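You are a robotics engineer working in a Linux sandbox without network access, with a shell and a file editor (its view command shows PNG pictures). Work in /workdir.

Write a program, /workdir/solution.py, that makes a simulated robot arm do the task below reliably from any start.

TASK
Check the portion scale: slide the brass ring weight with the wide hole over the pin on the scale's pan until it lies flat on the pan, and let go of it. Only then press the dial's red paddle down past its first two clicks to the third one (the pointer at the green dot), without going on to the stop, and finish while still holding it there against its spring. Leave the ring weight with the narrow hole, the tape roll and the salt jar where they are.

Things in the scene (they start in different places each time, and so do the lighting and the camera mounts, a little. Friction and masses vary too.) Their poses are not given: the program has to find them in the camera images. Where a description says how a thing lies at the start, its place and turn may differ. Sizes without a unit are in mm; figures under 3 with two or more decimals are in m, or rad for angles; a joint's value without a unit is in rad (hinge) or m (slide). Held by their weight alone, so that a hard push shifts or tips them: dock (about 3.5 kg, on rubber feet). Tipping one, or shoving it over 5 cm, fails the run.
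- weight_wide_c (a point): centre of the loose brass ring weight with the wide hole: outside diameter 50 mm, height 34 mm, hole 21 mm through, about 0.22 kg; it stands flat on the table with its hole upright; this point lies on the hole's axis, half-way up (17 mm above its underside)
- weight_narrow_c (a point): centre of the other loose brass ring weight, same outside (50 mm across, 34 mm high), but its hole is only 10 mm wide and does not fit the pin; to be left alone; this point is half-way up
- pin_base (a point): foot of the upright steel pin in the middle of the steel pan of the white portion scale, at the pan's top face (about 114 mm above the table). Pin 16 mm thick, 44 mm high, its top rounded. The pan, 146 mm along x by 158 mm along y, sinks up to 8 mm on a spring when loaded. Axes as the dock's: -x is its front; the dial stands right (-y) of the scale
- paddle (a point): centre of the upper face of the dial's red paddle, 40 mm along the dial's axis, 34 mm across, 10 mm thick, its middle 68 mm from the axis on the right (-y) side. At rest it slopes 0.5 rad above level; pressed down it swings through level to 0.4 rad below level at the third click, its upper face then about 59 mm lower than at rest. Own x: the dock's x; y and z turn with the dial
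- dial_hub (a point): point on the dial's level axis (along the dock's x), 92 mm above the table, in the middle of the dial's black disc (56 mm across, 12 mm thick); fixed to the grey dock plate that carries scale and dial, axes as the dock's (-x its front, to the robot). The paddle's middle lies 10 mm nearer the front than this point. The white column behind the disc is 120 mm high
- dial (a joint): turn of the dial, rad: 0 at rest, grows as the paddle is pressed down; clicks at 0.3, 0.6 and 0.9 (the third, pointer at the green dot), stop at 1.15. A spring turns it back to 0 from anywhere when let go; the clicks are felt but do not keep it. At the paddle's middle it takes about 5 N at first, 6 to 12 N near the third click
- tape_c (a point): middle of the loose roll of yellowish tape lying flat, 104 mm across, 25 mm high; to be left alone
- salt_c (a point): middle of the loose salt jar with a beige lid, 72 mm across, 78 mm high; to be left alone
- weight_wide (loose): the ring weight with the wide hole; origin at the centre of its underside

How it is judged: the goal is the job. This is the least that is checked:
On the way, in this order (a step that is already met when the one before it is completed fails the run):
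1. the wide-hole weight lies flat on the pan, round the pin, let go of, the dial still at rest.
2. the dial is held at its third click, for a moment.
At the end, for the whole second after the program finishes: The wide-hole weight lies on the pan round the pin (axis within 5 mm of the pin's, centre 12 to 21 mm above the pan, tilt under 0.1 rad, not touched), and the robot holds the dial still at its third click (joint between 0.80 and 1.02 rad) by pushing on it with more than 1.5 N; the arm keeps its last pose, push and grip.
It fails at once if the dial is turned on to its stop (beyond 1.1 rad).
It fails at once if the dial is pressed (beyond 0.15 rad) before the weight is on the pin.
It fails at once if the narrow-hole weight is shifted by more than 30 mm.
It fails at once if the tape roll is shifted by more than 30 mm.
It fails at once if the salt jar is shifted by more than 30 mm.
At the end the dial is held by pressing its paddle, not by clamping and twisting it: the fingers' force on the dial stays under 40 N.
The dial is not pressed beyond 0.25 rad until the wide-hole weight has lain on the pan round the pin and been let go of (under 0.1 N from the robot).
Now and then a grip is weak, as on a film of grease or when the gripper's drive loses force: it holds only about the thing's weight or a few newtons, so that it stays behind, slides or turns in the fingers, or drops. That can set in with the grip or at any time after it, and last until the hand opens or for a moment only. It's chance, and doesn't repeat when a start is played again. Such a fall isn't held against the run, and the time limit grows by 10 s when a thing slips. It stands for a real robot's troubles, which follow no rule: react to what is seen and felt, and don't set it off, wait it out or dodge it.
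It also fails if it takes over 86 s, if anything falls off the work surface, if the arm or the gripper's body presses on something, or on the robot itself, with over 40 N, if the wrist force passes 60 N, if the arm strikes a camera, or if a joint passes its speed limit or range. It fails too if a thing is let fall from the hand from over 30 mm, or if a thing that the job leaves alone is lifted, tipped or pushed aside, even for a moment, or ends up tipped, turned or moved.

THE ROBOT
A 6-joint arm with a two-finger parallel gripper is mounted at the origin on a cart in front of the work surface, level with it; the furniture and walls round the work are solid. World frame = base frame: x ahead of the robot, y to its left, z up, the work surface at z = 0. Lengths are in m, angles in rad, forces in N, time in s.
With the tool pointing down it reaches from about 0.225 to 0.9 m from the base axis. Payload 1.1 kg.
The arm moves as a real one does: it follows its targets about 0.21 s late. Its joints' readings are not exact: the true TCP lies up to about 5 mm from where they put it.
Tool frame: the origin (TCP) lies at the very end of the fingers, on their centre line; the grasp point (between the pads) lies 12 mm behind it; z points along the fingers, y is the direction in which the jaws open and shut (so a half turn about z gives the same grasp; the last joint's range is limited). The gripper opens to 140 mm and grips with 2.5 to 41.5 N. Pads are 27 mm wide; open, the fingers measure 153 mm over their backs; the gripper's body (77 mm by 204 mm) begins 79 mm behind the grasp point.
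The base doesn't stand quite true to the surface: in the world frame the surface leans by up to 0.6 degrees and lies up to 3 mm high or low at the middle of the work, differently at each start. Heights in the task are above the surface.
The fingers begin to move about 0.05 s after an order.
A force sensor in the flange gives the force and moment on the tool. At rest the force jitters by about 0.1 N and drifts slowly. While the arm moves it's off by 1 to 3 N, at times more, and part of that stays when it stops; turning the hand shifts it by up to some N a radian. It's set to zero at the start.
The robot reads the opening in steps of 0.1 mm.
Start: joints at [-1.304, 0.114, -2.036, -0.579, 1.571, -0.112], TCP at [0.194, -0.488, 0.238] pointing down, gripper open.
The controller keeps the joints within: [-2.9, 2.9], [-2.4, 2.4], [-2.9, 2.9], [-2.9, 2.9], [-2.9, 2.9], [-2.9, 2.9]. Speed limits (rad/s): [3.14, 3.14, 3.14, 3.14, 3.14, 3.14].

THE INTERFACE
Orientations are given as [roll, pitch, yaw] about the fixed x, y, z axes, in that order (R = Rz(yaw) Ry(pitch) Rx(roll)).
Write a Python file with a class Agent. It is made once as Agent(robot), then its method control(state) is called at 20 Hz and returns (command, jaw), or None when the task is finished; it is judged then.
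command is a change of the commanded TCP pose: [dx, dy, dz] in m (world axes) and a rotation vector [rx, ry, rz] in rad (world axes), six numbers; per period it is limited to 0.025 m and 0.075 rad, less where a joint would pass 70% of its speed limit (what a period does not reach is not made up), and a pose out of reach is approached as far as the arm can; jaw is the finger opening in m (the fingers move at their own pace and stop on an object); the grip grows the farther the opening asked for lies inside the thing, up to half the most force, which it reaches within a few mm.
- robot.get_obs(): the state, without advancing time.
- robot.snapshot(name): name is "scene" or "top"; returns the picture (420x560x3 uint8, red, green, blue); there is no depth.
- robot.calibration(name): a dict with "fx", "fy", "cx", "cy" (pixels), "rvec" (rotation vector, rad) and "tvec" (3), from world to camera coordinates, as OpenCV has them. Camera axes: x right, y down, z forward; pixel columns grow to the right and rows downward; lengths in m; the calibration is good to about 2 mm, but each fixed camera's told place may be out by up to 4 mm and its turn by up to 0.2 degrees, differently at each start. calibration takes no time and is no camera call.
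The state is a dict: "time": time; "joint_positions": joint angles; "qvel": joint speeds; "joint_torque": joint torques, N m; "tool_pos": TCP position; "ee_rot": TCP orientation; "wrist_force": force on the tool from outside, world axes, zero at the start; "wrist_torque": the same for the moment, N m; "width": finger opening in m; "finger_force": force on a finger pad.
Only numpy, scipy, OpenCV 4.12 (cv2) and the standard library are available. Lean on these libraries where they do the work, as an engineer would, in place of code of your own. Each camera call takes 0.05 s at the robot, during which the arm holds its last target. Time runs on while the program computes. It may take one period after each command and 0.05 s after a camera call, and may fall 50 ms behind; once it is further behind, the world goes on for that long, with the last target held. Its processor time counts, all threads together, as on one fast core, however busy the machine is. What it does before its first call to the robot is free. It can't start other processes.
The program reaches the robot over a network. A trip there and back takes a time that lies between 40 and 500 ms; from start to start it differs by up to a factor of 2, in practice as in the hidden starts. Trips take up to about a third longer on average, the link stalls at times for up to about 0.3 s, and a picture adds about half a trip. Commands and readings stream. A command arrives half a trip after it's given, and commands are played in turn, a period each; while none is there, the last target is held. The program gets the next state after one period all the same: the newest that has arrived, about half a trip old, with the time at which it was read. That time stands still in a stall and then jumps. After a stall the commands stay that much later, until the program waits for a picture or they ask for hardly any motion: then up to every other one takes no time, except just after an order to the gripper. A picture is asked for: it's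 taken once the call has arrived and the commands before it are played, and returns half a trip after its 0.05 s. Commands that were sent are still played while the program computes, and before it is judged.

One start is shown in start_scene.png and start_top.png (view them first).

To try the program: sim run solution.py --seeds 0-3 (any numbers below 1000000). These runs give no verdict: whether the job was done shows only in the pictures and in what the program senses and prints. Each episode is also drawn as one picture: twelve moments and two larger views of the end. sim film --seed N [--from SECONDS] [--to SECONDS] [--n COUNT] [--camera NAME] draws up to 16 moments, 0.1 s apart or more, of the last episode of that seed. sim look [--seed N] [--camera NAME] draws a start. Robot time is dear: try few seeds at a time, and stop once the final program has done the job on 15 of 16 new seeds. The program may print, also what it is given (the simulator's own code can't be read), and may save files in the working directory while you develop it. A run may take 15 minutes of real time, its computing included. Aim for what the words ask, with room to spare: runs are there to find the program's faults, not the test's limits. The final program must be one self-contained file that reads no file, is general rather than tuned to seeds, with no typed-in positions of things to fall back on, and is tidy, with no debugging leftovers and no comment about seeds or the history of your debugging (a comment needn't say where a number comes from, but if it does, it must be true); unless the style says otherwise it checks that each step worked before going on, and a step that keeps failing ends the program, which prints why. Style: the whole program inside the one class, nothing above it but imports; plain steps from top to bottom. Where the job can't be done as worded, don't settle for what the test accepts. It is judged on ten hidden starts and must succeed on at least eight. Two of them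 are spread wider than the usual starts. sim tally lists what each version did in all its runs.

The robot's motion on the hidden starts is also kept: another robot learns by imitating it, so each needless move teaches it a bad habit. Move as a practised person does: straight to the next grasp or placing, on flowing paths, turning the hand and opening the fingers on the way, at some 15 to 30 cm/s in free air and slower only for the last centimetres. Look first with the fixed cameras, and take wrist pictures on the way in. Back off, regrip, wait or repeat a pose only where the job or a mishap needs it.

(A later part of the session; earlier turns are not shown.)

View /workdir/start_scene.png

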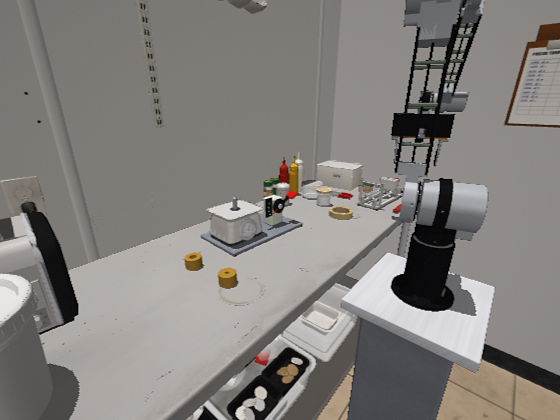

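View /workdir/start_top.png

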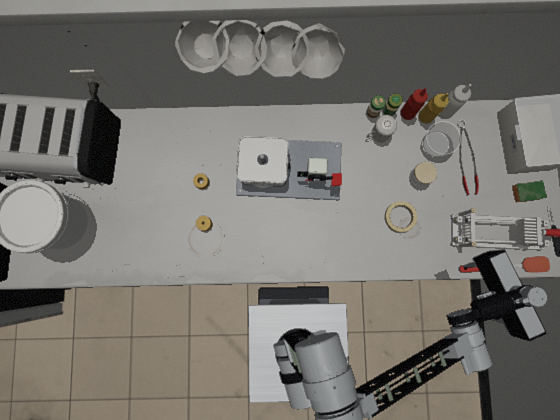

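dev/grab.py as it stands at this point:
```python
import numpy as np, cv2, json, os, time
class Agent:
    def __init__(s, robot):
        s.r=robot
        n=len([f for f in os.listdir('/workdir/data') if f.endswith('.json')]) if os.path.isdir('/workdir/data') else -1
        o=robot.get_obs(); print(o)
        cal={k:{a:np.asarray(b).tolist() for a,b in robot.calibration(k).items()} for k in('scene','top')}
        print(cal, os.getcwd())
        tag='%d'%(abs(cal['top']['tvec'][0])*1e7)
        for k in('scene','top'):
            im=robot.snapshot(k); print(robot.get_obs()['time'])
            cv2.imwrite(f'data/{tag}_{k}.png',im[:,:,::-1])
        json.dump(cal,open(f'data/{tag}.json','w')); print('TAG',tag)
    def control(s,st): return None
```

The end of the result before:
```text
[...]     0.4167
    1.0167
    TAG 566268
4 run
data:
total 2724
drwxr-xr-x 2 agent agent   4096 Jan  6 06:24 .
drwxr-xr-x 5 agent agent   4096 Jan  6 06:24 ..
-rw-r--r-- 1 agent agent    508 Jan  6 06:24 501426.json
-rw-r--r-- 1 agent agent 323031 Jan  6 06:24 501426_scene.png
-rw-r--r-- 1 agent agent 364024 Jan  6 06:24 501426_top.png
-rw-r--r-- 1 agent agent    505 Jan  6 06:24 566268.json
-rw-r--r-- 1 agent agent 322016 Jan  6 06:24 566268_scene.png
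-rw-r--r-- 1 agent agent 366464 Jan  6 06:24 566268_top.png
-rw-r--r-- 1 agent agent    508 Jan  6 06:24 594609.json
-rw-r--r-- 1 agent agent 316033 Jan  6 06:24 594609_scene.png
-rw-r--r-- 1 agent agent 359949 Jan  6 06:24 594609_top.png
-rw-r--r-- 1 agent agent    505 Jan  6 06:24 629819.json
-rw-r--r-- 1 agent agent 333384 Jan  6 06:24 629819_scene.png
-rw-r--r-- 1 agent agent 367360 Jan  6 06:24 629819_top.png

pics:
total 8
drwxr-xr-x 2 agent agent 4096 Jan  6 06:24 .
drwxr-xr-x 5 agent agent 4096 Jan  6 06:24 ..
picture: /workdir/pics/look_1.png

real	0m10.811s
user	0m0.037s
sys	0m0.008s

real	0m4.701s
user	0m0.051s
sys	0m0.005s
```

```bash
cd /workdir; cat > dev/crop.py <<'E'
import cv2,numpy as np,glob,json,sys
tags=sys.argv[1:]
rows=[]
for t in tags:
    a=cv2.imread(f'data/{t}_top.png')[110:270,150:440]
    b=cv2.imread(f'data/{t}_scene.png')[170:330,130:380]
    rows.append(cv2.resize(np.hstack([a,b]),None,fx=3.5,fy=3.5,interpolation=cv2.INTER_CUBIC))
    c=json.load(open(f'data/{t}.json'))
    for k in c:
        R=cv2.Rodrigues(np.array(c[k]['rvec']))[0]; print(k,-R.T@c[k]['tvec'],R[2])
cv2.imwrite('pics/crop.png',np.vstack(rows))
E
python dev/crop.py 594609 501426 629819 566268
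```

View /workdir/pics/crop.png

View /workdir/pics/look_1.png

```text
scene [-0.1139116   0.69440141  0.45092477] [ 0.60106484 -0.70650229 -0.37359814]
top [0.2674723  0.05609987 1.40031088] [ 0.16337927  0.00378715 -0.98655607]
scene [-0.09494717  0.71494848  0.45333069] [ 0.61867198 -0.68753533 -0.38018436]
top [0.2810338 0.0532123 1.3961255] [ 0.13087227 -0.00850548 -0.99136275]
scene [-0.11881617  0.69182341  0.45796137] [ 0.6104261  -0.69304083 -0.38350278]
top [0.25149825 0.03602243 1.42024374] [ 0.16003934  0.00911778 -0.98706853]
scene [-0.11363026  0.70490301  0.45296369] [ 0.62052067 -0.69229826 -0.36834387]
top [0.25544041 0.04125727 1.41214502] [ 0.15615341  0.00660573 -0.98771073]
```

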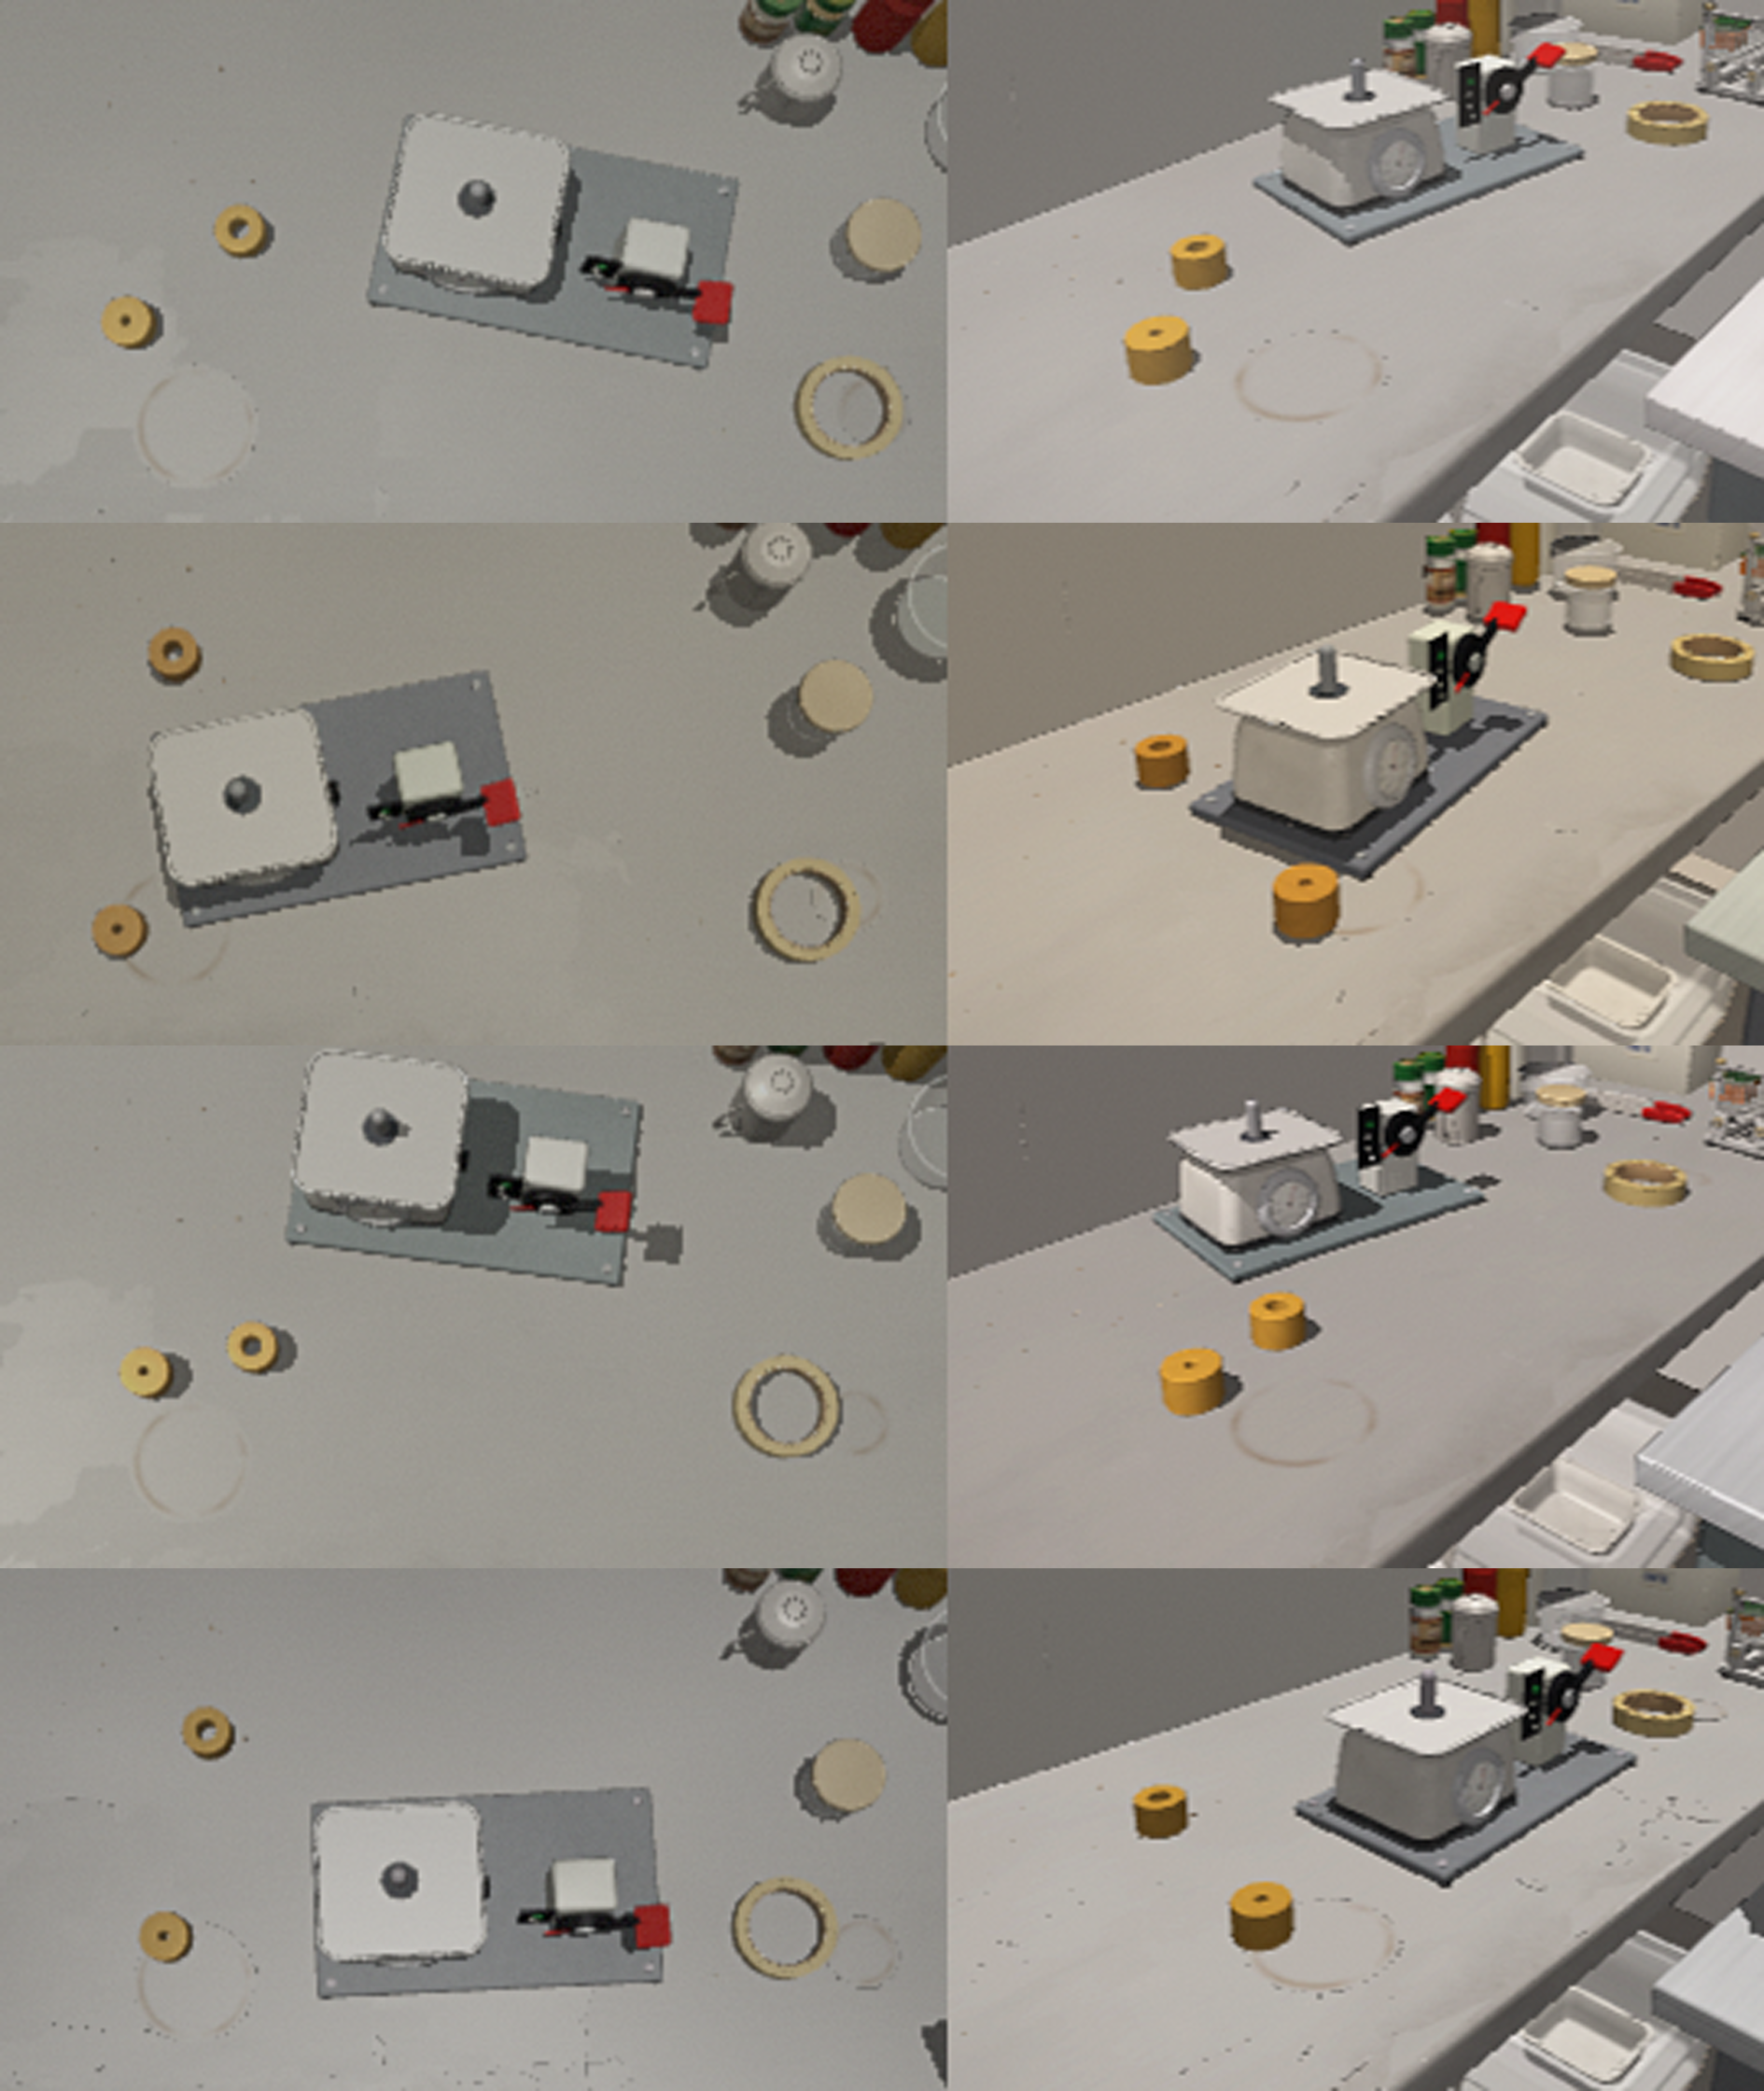

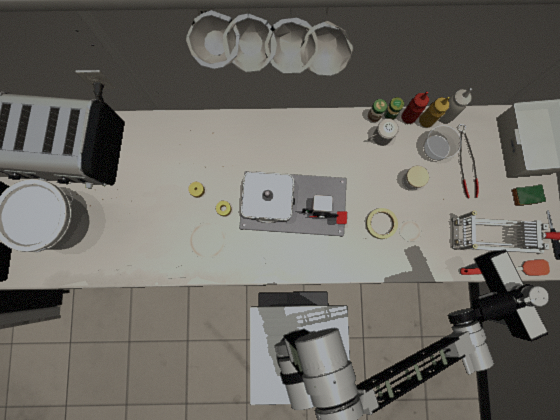

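```bash
cd /workdir; sim run dev/grab.py --seeds 4-15 | grep -E "TAG|^seed"; cat > dev/m.py <<'E'
import cv2,numpy as np,glob,os
fs=sorted(glob.glob('data/*_top.png'),key=os.path.getmtime)
ims=[cv2.resize(cv2.imread(f)[100:290,130:460],None,fx=1.45,fy=1.45,interpolation=cv2.INTER_CUBIC) for f in fs]
cv2.imwrite('pics/crop.png',np.vstack([np.hstack(ims[i:i+4]) for i in range(0,16,4)]))
a=cv2.imread('data/629819_top.png')[105:225,180:365]; b=cv2.imread('data/629819_scene.png')[175:295,140:325]
cv2.imwrite('pics/z.png',cv2.resize(np.vstack([a,b]),None,fx=8,fy=8,interpolation=cv2.INTER_NEAREST))
E
python dev/m.py
```

View /workdir/pics/crop.png

View /workdir/pics/z.png

```text
seed 4: ran (2.07 s)
    TAG 537796
seed 5: ran (2.14 s)
    TAG 547017
seed 6: ran (2.01 s)
    TAG 296115
seed 7: ran (2.48 s)
    TAG 319324
seed 8: ran (2.12 s)
    TAG 521661
seed 9: ran (2.4 s)
    TAG 599189
seed 10: ran (2.07 s)
    TAG 403621
seed 11: ran (1.99 s)
    TAG 466271
seed 12: ran (2.03 s)
    TAG 294032
seed 13: ran (2.09 s)
    TAG 648621
seed 14: ran (2.14 s)
    TAG 645558
seed 15: ran (2.44 s)
    TAG 599038
```

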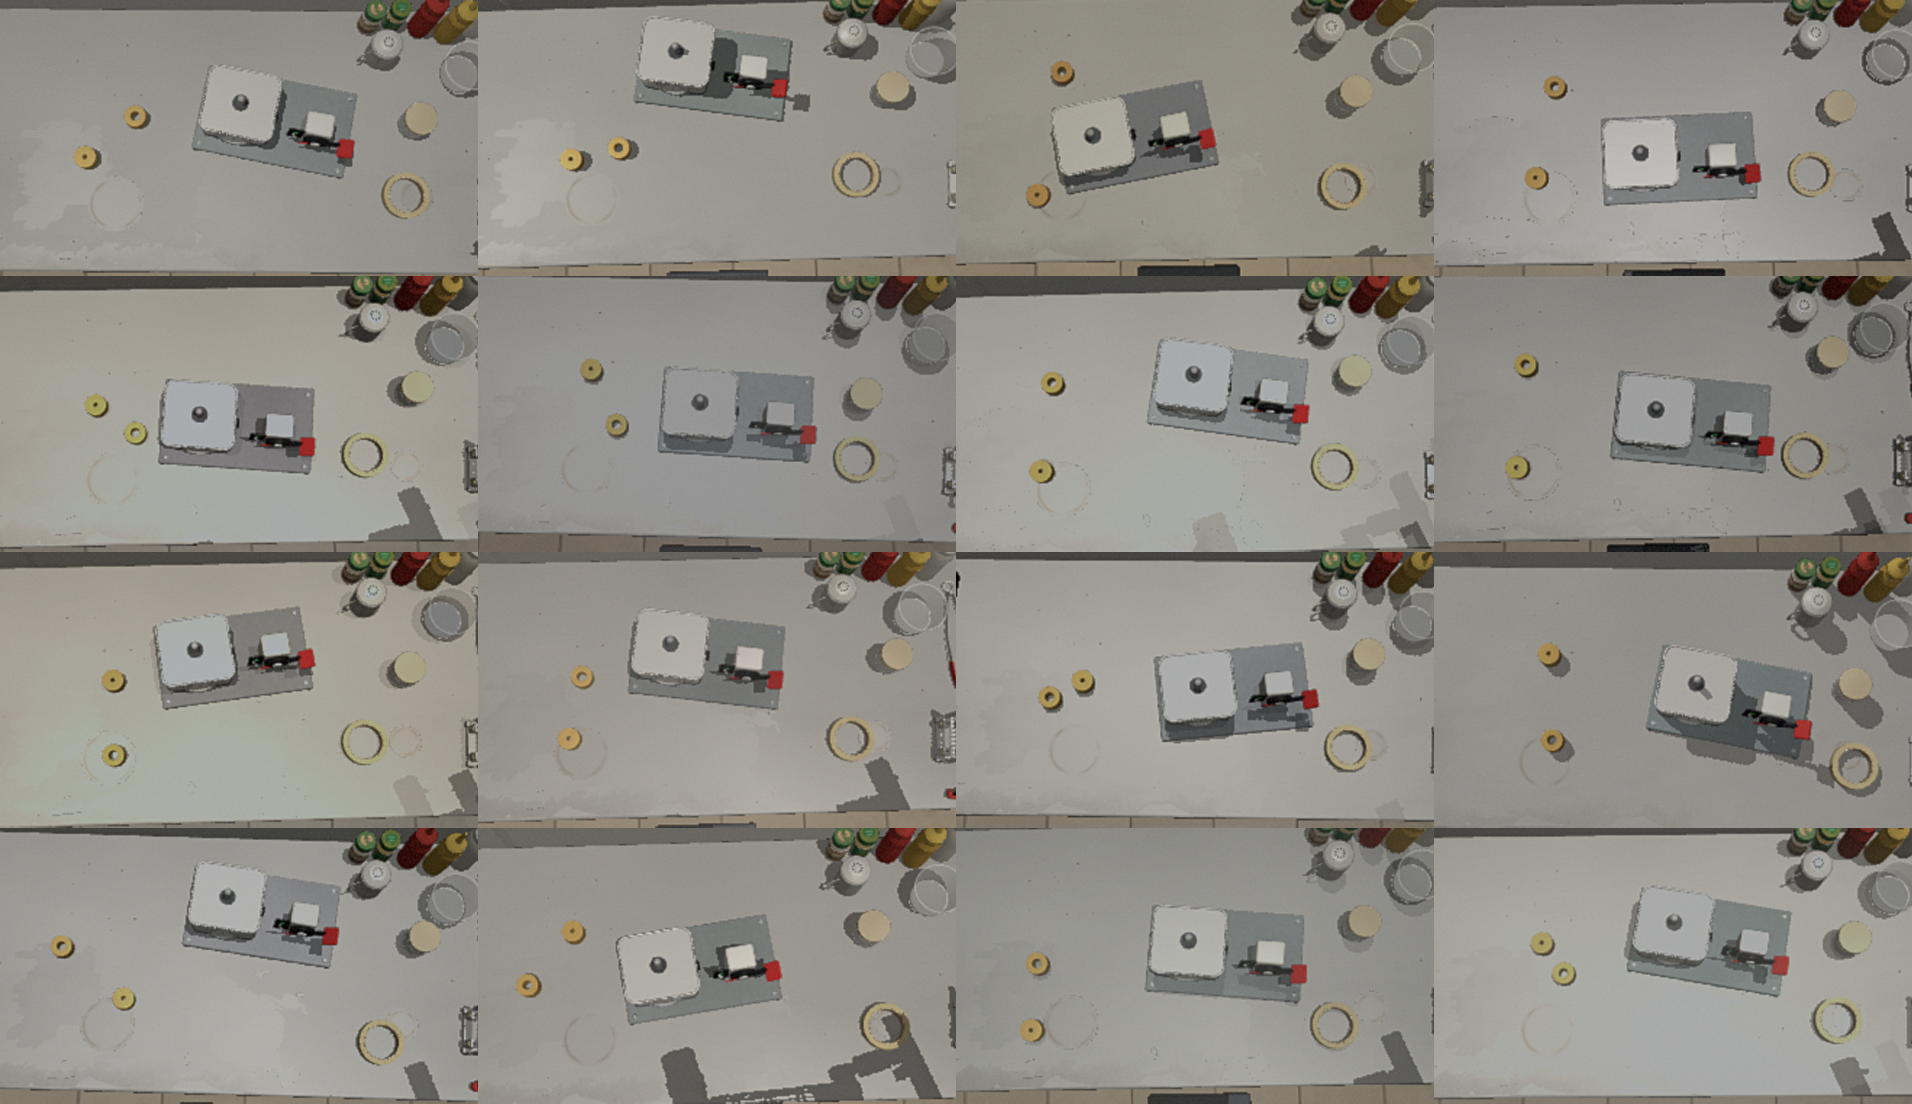

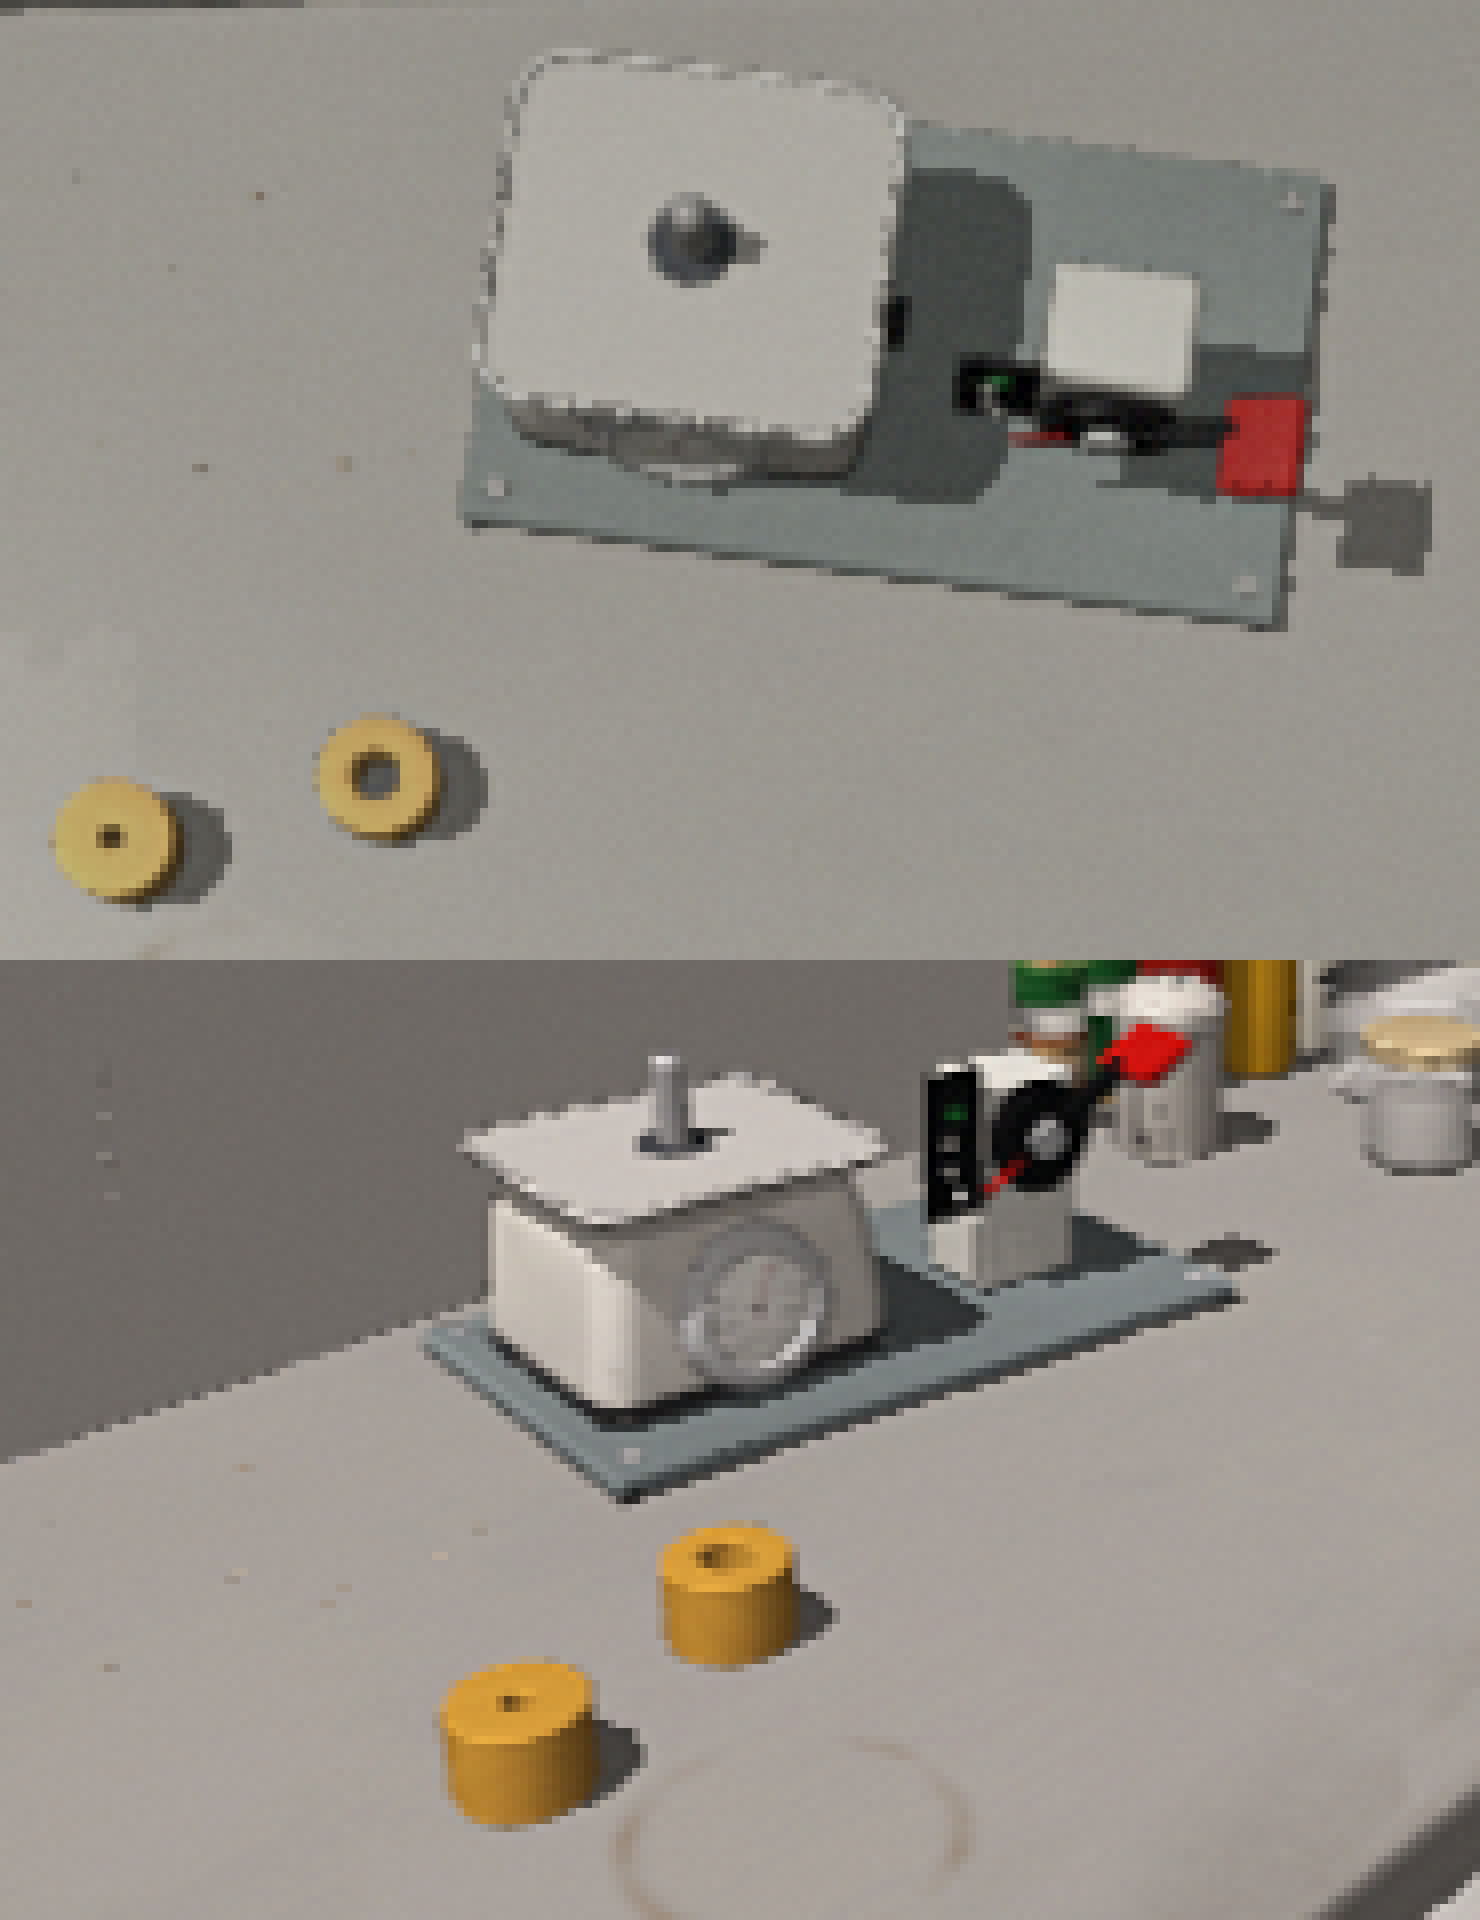

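```bash
cd /workdir; cat > dev/per.py <<'E'
import cv2,numpy as np,glob,json,os,time
from scipy.optimize import least_squares
class P:
    def cam(s,c):
        R=cv2.Rodrigues(np.array(c['rvec'],float))[0]; t=np.array(c['tvec'],float)
        K=np.array([[c['fx'],0,c['cx']],[0,c['fy'],c['cy']],[0,0,1]])
        return dict(P=K@np.c_[R,t],back=R.T@np.linalg.inv(K),eye=-R.T@t)
    def project(s,cam,p):
        q=np.asarray(p)@cam['P'][:,:3].T+cam['P'][:,3]; return q[...,:2]/q[...,2:]
    def plan(s,cam,img,z,lo,hi,step):
        n=np.round((np.array(hi)-lo)/step).astype(int)
        H=cam['P']@np.array([[0,step,lo[0]],[step,0,lo[1]],[0,0,z],[0,0,1]])
        return cv2.warpPerspective(img,H,(n[1],n[0]),flags=cv2.INTER_LINEAR|cv2.WARP_INVERSE_MAP,borderMode=cv2.BORDER_REPLICATE)
    def patch(s,cam,img,c,half):
        box=c+np.array(half)*np.array([[i,j,k] for i in(-1,1) for j in(-1,1) for k in(-1,1)])
        uv=s.project(cam,box); a=np.floor(uv.min(0)).astype(int); b=np.ceil(uv.max(0)).astype(int)+1
        v,u=np.mgrid[a[1]:b[1],a[0]:b[0]]
        d=np.stack([u,v,np.ones_like(u)],-1)@cam['back'].T
        return img[v,u],d
    def cyl(s,cam,d,c,r,z0,z1):
        sl=d[...,:2]/d[...,2:]; o=cam['eye'][:2]-sl*cam['eye'][2]-c[:2]
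        z=np.clip(-(o*sl).sum(-1)/(sl*sl).sum(-1),z0,z1)
        return s.soft(np.linalg.norm(o+sl*z[...,None],axis=-1)-r)
    def soft(s,sd):
        g=np.hypot(*np.gradient(sd))+1e-6
        return 0.5-0.5*np.tanh(sd/g/0.55)
    def paint(s,pix,layers,w=None):
        A=[];free=np.ones(pix.shape[:2])
        for m,*sh in layers:
            a=free*m; free=free-a; A+= [a]+[a*x for x in sh]
        A=np.stack(A+[free],-1).reshape(-1,len(A)+1); y=pix.reshape(len(A),-1)
        if w is not None: A=A*w.reshape(-1,1); y=y*w.reshape(-1,1)
        return (y-A@np.linalg.solve(A.T@A+1e-4*np.eye(A.shape[1]),A.T@y))
E
cat > dev/t1.py <<'E'
import sys; sys.path.insert(0,'dev')
from per import *
s=P()
tiles=[]
for f in sorted(glob.glob('data/*.json'),key=os.path.getmtime):
    c=json.load(open(f)); top=s.cam(c['top']); sc=s.cam(c['scene'])
    I=cv2.imread(f[:-5]+'_top.png')[:,:,::-1].astype(np.float32); S=cv2.imread(f[:-5]+'_scene.png')[:,:,::-1].astype(np.float32)
    t0=time.time()
    yel=lambda I:(I[...,0]+I[...,1])/2-I[...,2]
    lo=np.array([.25,-.4]);hi=[.8,.6];st=.002
    Y=s.plan(top,yel(I),.034,lo,hi,st)
    g=np.hypot(*np.mgrid[-17:18,-17:18])*st
    T=cv2.GaussianBlur(((g<.025)&(g>.007)).astype(np.float32),(0,0),.8)
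    M=cv2.matchTemplate(Y,T,cv2.TM_CCOEFF_NORMED)
    out=[];rings=[]
    for k in range(3):
        _,v,_,(j,i)=cv2.minMaxLoc(M); cv2.circle(M,(j,i),18,-1,-1)
        p=lo+st*(np.array([i,j])+17); out.append(round(v,2))
        if k==2: break
        pix,d=s.patch(top,I,np.r_[p,.017],[.033,.033,.017])
        pix=np.dstack([yel(pix)])
        def res(x):
            c=x[:2]*1e-3
            return s.paint(pix,[(s.cyl(top,d,c,x[2]*1e-3,.034,.034),),(s.cyl(top,d,c,.025,.034,.034),),(s.cyl(top,d,c,.025,0,.034),)]).ravel()
        r=least_squares(res,np.r_[p*1e3,8],loss='soft_l1',f_scale=5,diff_step=None,xtol=1e-5)
        c3=r.x[:2]*1e-3
        ray=c3-sc['eye'][:2]; ray/=np.linalg.norm(ray); side=np.array([-ray[1],ray[0]])
        pix,d=s.patch(sc,S,np.r_[c3,.017],[.03,.03,.025]); pix=np.dstack([yel(pix)])
        def res2(x):
            c=c3+side*x[0]*1e-3; z=x[1]*1e-3
            u=((d[...,:2]/np.linalg.norm(d[...,:2],axis=-1,keepdims=True))@side*np.linalg.norm(c3-sc['eye'][:2])-x[0]*1e-3)/.025
            return s.paint(pix,[(s.cyl(sc,d,c,.025,z+.034,z+.034),),(s.cyl(sc,d,c,.025,z,z+.034),u,u*u)]).ravel()
        r2=least_squares(res2,[0.,0.],loss='soft_l1',f_scale=5)
        out.append((np.round(r.x,1).tolist(),np.round(r2.x,1).tolist()))
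    red=lambda I:I[...,0]-np.maximum(I[...,1],I[...,2])
    Rm=s.plan(top,red(I),.129,lo,hi,st)
    a=np.abs(np.mgrid[-17:18,-17:18])*st
    T=cv2.GaussianBlur(((a[0]<.02)&(a[1]<.016)).astype(np.float32),(0,0),1)
    M=cv2.matchTemplate(Rm,T,cv2.TM_CCOEFF_NORMED); pads=[]
    for k in range(2):
        _,v,_,(j,i)=cv2.minMaxLoc(M); cv2.circle(M,(j,i),18,-1,-1); pads.append((round(v,2),lo+st*(np.array([i,j])+17)))
    G=s.plan(top,I.mean(2),.114,lo,hi,st); g=np.hypot(*np.mgrid[-22:23,-22:23])*st
    T=cv2.GaussianBlur((g>.017).astype(np.float32),(0,0),.8)
    M=cv2.matchTemplate(G,T,cv2.TM_CCOEFF_NORMED); pins=[]
    for k in range(2):
        _,v,_,(j,i)=cv2.minMaxLoc(M); cv2.circle(M,(j,i),18,-1,-1); pins.append((round(v,2),lo+st*(np.array([i,j])+22)))
    print(f[5:-5],out,pads[0][0],pads[1][0],pins[0][0],pins[1][0],pins[0][1].round(3),np.linalg.norm(pins[0][1]-pads[0][1]).round(3),round(time.time()-t0,2))
    p=pins[0][1]
    a=s.patch(top,I,np.r_[p,.125],[.035,.035,.01])[0]; b=s.patch(sc,S,np.r_[p,.135],[.025,.025,.03])[0]
    tiles.append(np.vstack([cv2.resize(x,(230,230),interpolation=0) for x in(a,b)]))
cv2.imwrite('pics/z.png',np.vstack([np.hstack(tiles[:8]),np.hstack(tiles[8:16])])[:,:,::-1])
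E
python dev/t1.py
```

View /workdir/pics/z.png

```text
594609 [0.96, ([475.5, 367.5, 4.7], [-5.9, -0.2]), 0.96, ([569.1, 257.8, 9.6], [-5.7, -0.7]), 0.76] 0.95 0.79 0.94 0.61 [0.582 0.022] 0.241 0.22
629819 [0.97, ([462.8, 342.3, 4.4], [-1.0, -6.8]), 0.95, ([485.3, 233.4, 9.3], [-1.1, -7.5]), 0.74] 0.96 0.8 0.92 0.73 [0.682 0.092] 0.237 0.13
501426 [0.97, ([365.5, 352.5, 4.9], [-0.8, 0.7]), 0.96, ([642.8, 300.1, 9.5], [-0.6, -2.1]), 0.73] 0.96 0.81 0.95 0.58 [0.482 0.22 ] 0.24 0.11
566268 [0.97, ([412.3, 320.6, 4.8], [6.2, -3.5]), 0.95, ([622.5, 281.4, 9.8], [6.1, -0.0]), 0.74] 0.98 0.82 0.96 0.65 [0.454 0.082] 0.239 0.1
547017 [0.97, ([537.8, 334.2, 4.6], [4.5, 2.3]), 0.95, ([471.5, 242.8, 9.7], [4.9, 1.5]), 0.72] 0.98 0.87 0.94 0.64 [0.496 0.092] 0.238 0.13
296115 [0.97, ([597.9, 295.0, 4.5], [2.9, 3.3]), 0.95, ([469.5, 230.4, 10.3], [2.8, 3.7]), 0.74] 0.97 0.8 0.93 0.64 [0.51 0.04] 0.24 0.11
537796 [0.97, ([406.5, 343.5, 4.4], [2.5, 4.0]), 0.95, ([606.0, 319.2, 9.7], [3.9, 2.7]), 0.74] 0.96 0.78 0.95 0.66 [0.596 0.002] 0.239 0.12
319324 [0.97, ([381.1, 331.5, 4.7], [-1.9, -1.9]), 0.95, ([612.6, 315.7, 9.8], [-2.9, -0.7]), 0.75] 0.97 0.75 0.95 0.65 [0.492 0.026] 0.24 0.11
521661 [0.97, ([542.5, 285.1, 4.4], [4.1, 1.9]), 0.95, ([372.0, 283.5, 9.8], [4.0, 1.5]), 0.74] 0.97 0.87 0.93 0.65 [0.588 0.094] 0.238 0.13
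403621 [0.97, ([401.7, 324.8, 4.7], [-0.7, 2.9]), 0.95, ([543.2, 296.2, 10.1], [-0.4, 1.9]), 0.73] 0.96 0.79 0.95 0.59 [0.594 0.088] 0.241 0.11
599189 [0.97, ([531.3, 283.8, 4.6], [-2.1, -6.9]), 0.96, ([492.1, 357.6, 9.6], [-2.9, -6.8]), 0.74] 0.98 0.81 0.95 0.66 [0.506 0.022] 0.24 0.14
466271 [0.95, ([407.0, 279.3, 9.5], [4.2, -4.5]), 0.95, ([603.3, 295.0, 4.4], [4.5, -3.5]), 0.75] 0.95 0.81 0.88 0.64 [ 0.52  -0.034] 0.239 0.13
294032 [0.97, ([428.9, 263.3, 4.4], [-2.3, -0.2]), 0.96, ([546.5, 412.3, 9.8], [-2.4, -0.8]), 0.73] 0.97 0.78 0.96 0.63 [0.648 0.034] 0.239 0.15
645558 [0.95, ([487.9, 438.5, 9.5], [1.3, 0.2]), 0.93, ([609.5, 339.5, 4.5], [1.1, 0.9]), 0.75] 0.97 0.79 0.93 0.63 [0.51 0.14] 0.241 0.11
648621 [0.96, ([354.5, 383.2, 4.7], [-2.4, -0.9]), 0.96, ([504.2, 372.4, 10.1], [-1.7, -1.1]), 0.75] 0.97 0.8 0.95 0.59 [0.532 0.03 ] 0.239 0.13
599038 [0.97, ([561.5, 313.5, 4.2], [-5.1, -2.3]), 0.95, ([491.6, 263.0, 9.8], [-4.5, -2.7]), 0.73] 0.96 0.77 0.94 0.62 [0.584 0.016] 0.241 0.13
[ WARN:0@3.091] global loadsave.cpp:1063 imwrite_ Unsupported depth image for selected encoder is fallbacked to CV_8U.
```

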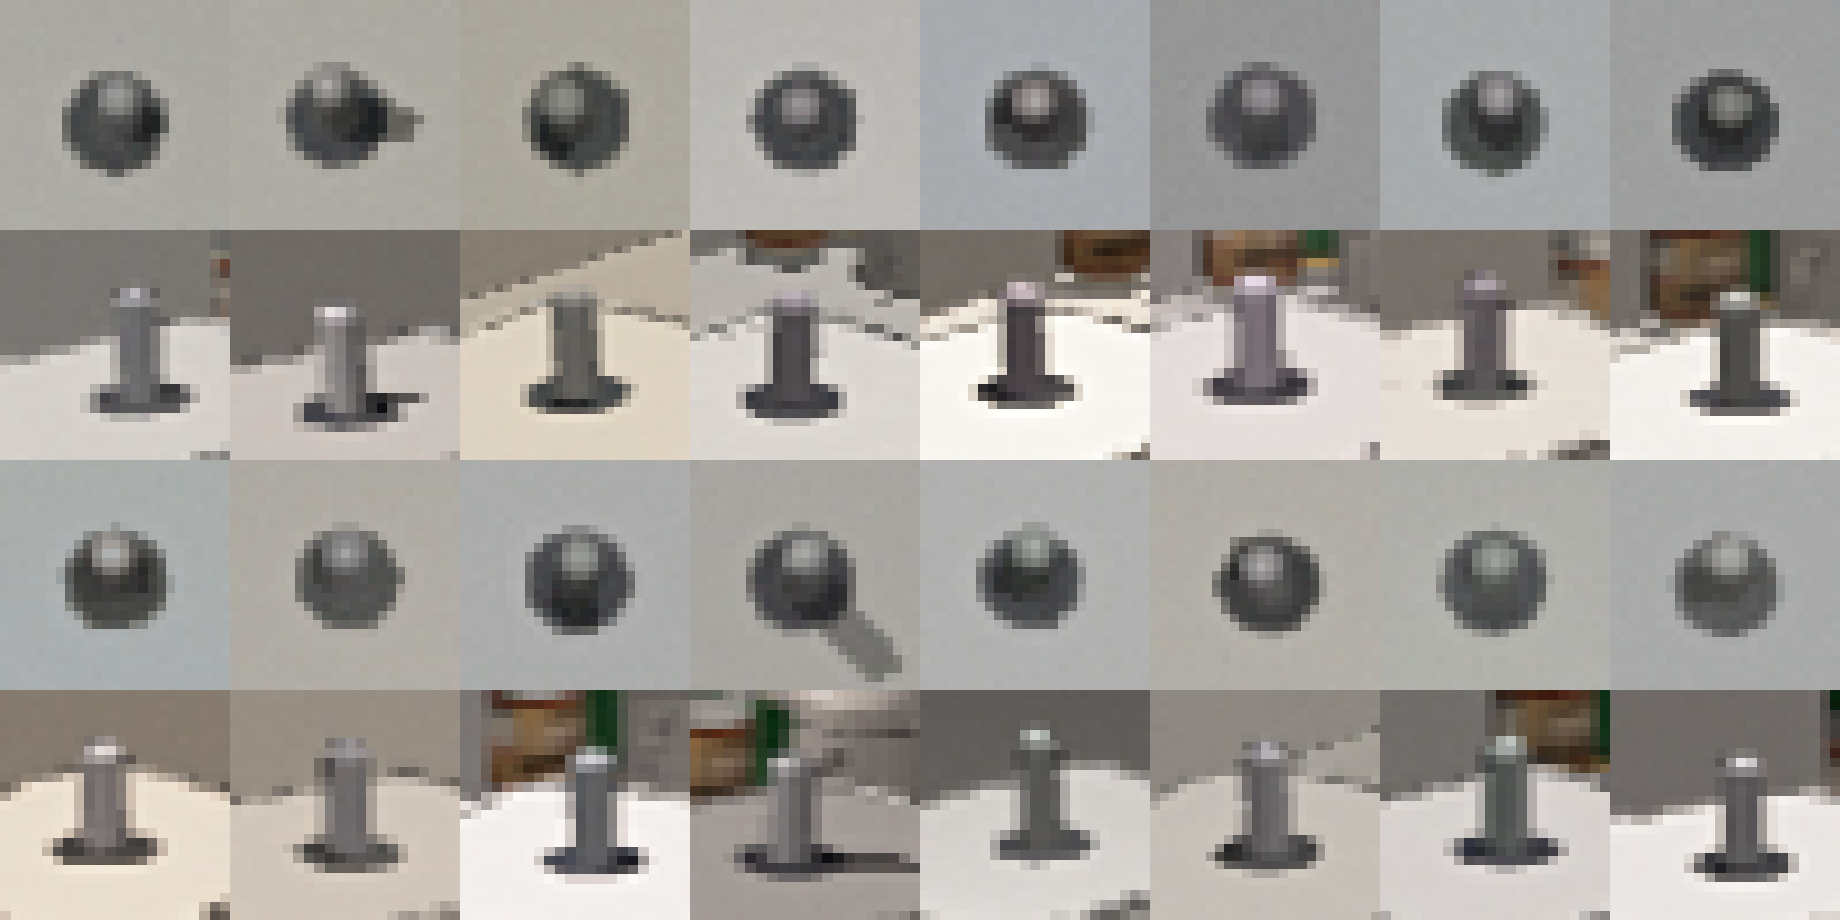

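```bash
cd /workdir; python - <<'E'
t=open('dev/t1.py').read()
t=t[:t.index("    print(f[5:-5]")]+'''
    p=pins[0][1]
    pix,d=s.patch(top,I,np.r_[p,.114],[.028,.028,.0]); pix=pix.mean(2,keepdims=True)
    def at(cam,d,z): return cam['eye'][:2]+d[...,:2]/d[...,2:]*(z-cam['eye'][2])
    def shadow(cam,d,c,z,sh):
        o=at(cam,d,z)-c; t=np.clip(o@sh/(sh@sh+1e-9),0,1)
        return s.soft(np.linalg.norm(o-t[...,None]*sh,axis=-1)-.008)
    def res(x):
        c=x[:2]*1e-3; sh=shadow(top,d,c,.114,x[2:4]*1e-3)
        return s.paint(pix,[(s.cyl(top,d,c,.006,.154,.154),),(s.cyl(top,d,c,.008,.114,.15),),(s.cyl(top,d,c,x[4]*1e-3,.114,.114),sh),(sh,)]).ravel()
    x0=min([np.r_[p*1e3,25*np.cos(a),25*np.sin(a),17] for a in np.arange(12)*np.pi/6],key=lambda x:np.abs(res(x)).sum())
    r=least_squares(res,x0,loss='soft_l1',f_scale=5,xtol=1e-5,max_nfev=15)
    c3=r.x[:2]*1e-3; shv=r.x[2:4]*1e-3
    ray=c3-sc['eye'][:2]; ray/=np.linalg.norm(ray); side=np.array([-ray[1],ray[0]])
    pix,d=s.patch(sc,S,np.r_[c3,.119],[.025,.025,.018]); pix=pix.mean(2,keepdims=True)
    def res2(x):
        c=c3+side*x[0]*1e-3; z=.114+x[1]*1e-3; sh=shadow(sc,d,c,z,shv)
        u=((d[...,:2]/np.linalg.norm(d[...,:2],axis=-1,keepdims=True))@side*np.linalg.norm(c3-sc['eye'][:2])-x[0]*1e-3)/.008
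        return s.paint(pix,[(s.cyl(sc,d,c,.008,z,z+.04),u),(s.cyl(sc,d,c,.017,z,z),sh),(sh,)],w).ravel()
    x0=np.mean([out[1][1],out[3][1]],0)
    w=s.cyl(sc,d,c3+side*x0[0]*1e-3,.04,.114+x0[1]*1e-3,.114+x0[1]*1e-3)
    r2=least_squares(res2,x0,loss='soft_l1',f_scale=8,max_nfev=15)
    # paddle
    q=pads[0][1]; yaw=np.arctan2(*(c3-q)[::-1])-np.pi/2+.2
    def pad(cam,d,c,yaw,ang):
        ex=np.array([np.cos(yaw),np.sin(yaw),0]); ey=np.array([-np.sin(yaw),np.cos(yaw),0]); er=-ey*np.cos(ang)+[0,0,np.sin(ang)]; n=ey*np.sin(ang)+[0,0,np.cos(ang)]
        o=cam['eye']-c; h=o-d*((o@n)/(d@n))[...,None]
        return s.soft(np.maximum(abs(h@ex)-.02,abs(h@er)-.017))
    pix,d=s.patch(top,I,np.r_[q,.129],[.03,.03,.0]); pix=red(pix)[...,None]
    r3=least_squares(lambda x:s.paint(pix,[(pad(top,d,np.r_[x[:2]*1e-3,.129],x[2]*.01,.5),)]).ravel(),np.r_[q*1e3,0],loss='soft_l1',f_scale=8)
    v=r3.x[:2]-r.x[:2]; y=r3.x[2]*.01
    print(f[5:-5],r.x.round(1),r2.x.round(1),'d',(r2.x-x0).round(1),'dist',np.linalg.norm(v).round(1),'yaw',round(y,3),(np.arctan2(v[1],v[0])-y).round(3),round(time.time()-t0,2))
'''
open('dev/t2.py','w').write(t)
E
python dev/t2.py
```

```text
594609 [  581.4    21.7   541.2 -2905.7    17.6] [-7.4 -0.3] d [-1.6  0.1] dist 240.2 yaw -0.214 -1.789 0.34
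629819 [683.3  94.2  -6.2  15.   17.4] [-1.6 -5.5] d [-0.6  1.7] dist 239.6 yaw -0.176 -1.798 0.22
501426 [483.2 220.3  -9.   12.4  17.6] [-0.4 -0.8] d [ 0.3 -0.1] dist 239.5 yaw 0.172 -1.8 0.18
566268 [453.2  82.9 -14.3 -25.6  17.4] [ 4.1 -1.7] d [-2.1  0. ] dist 239.2 yaw 0.01 -1.784 0.23
547017 [495.7  92.6  30.7  34.2  17.3] [4.6 1.3] d [-0.1 -0.6] dist 238.6 yaw -0.087 -1.809 0.25
296115 [510.3  40.5 -15.   -2.   18. ] [2.3 4.2] d [-0.5  0.7] dist 240.5 yaw -0.037 -1.818 0.21
537796 [595.4   2.7 -10.   -9.2  17.5] [4.4 4.7] d [1.2 1.4] dist 239.3 yaw -0.189 -1.787 0.23
319324 [491.   25.8   5.3  15.8  17.8] [-3.8 -2.4] d [-1.4 -1.1] dist 239.5 yaw -0.135 -1.782 0.24
521661 [588.   94.9   1.1  17.   17.5] [3.2 2.8] d [-0.9  1.1] dist 239.4 yaw 0.083 -1.779 0.25
403621 [594.7  88.2 545.8 590.2  17.7] [-1.1  1.8] d [-0.5 -0.6] dist 239.7 yaw -0.165 -1.783 0.22
599189 [506.4  21.8 -17.5   1.   17.5] [-6.2 -3.3] d [-3.7  3.5] dist 239.5 yaw 0.081 -1.777 0.22
466271 [521.  -33.4 -28.2 -26.6  17.3] [ 3.3 -2.4] d [-1.   1.6] dist 238.5 yaw -0.199 -1.796 0.23
294032 [  649.2    34.3  2375.9 10157.7    17.5] [-3.2  4. ] d [-0.8  4.5] dist 240.1 yaw -0.164 -1.773 0.24
645558 [509.5 140.  105.8  66.4  17.5] [-0.3  1.4] d [-1.5  0.9] dist 240.1 yaw 0.14 -1.801 0.19
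648621 [532.9  30.3 -23.2  -2.9  17.8] [-4.1  0.8] d [-2.1  1.8] dist 240.0 yaw -0.105 -1.798 0.2
599038 [583.7  15.3 -15.8   2.7  17.3] [-5.3 -4.6] d [-0.5 -2.1] dist 239.1 yaw -0.222 -1.766 0.23
```

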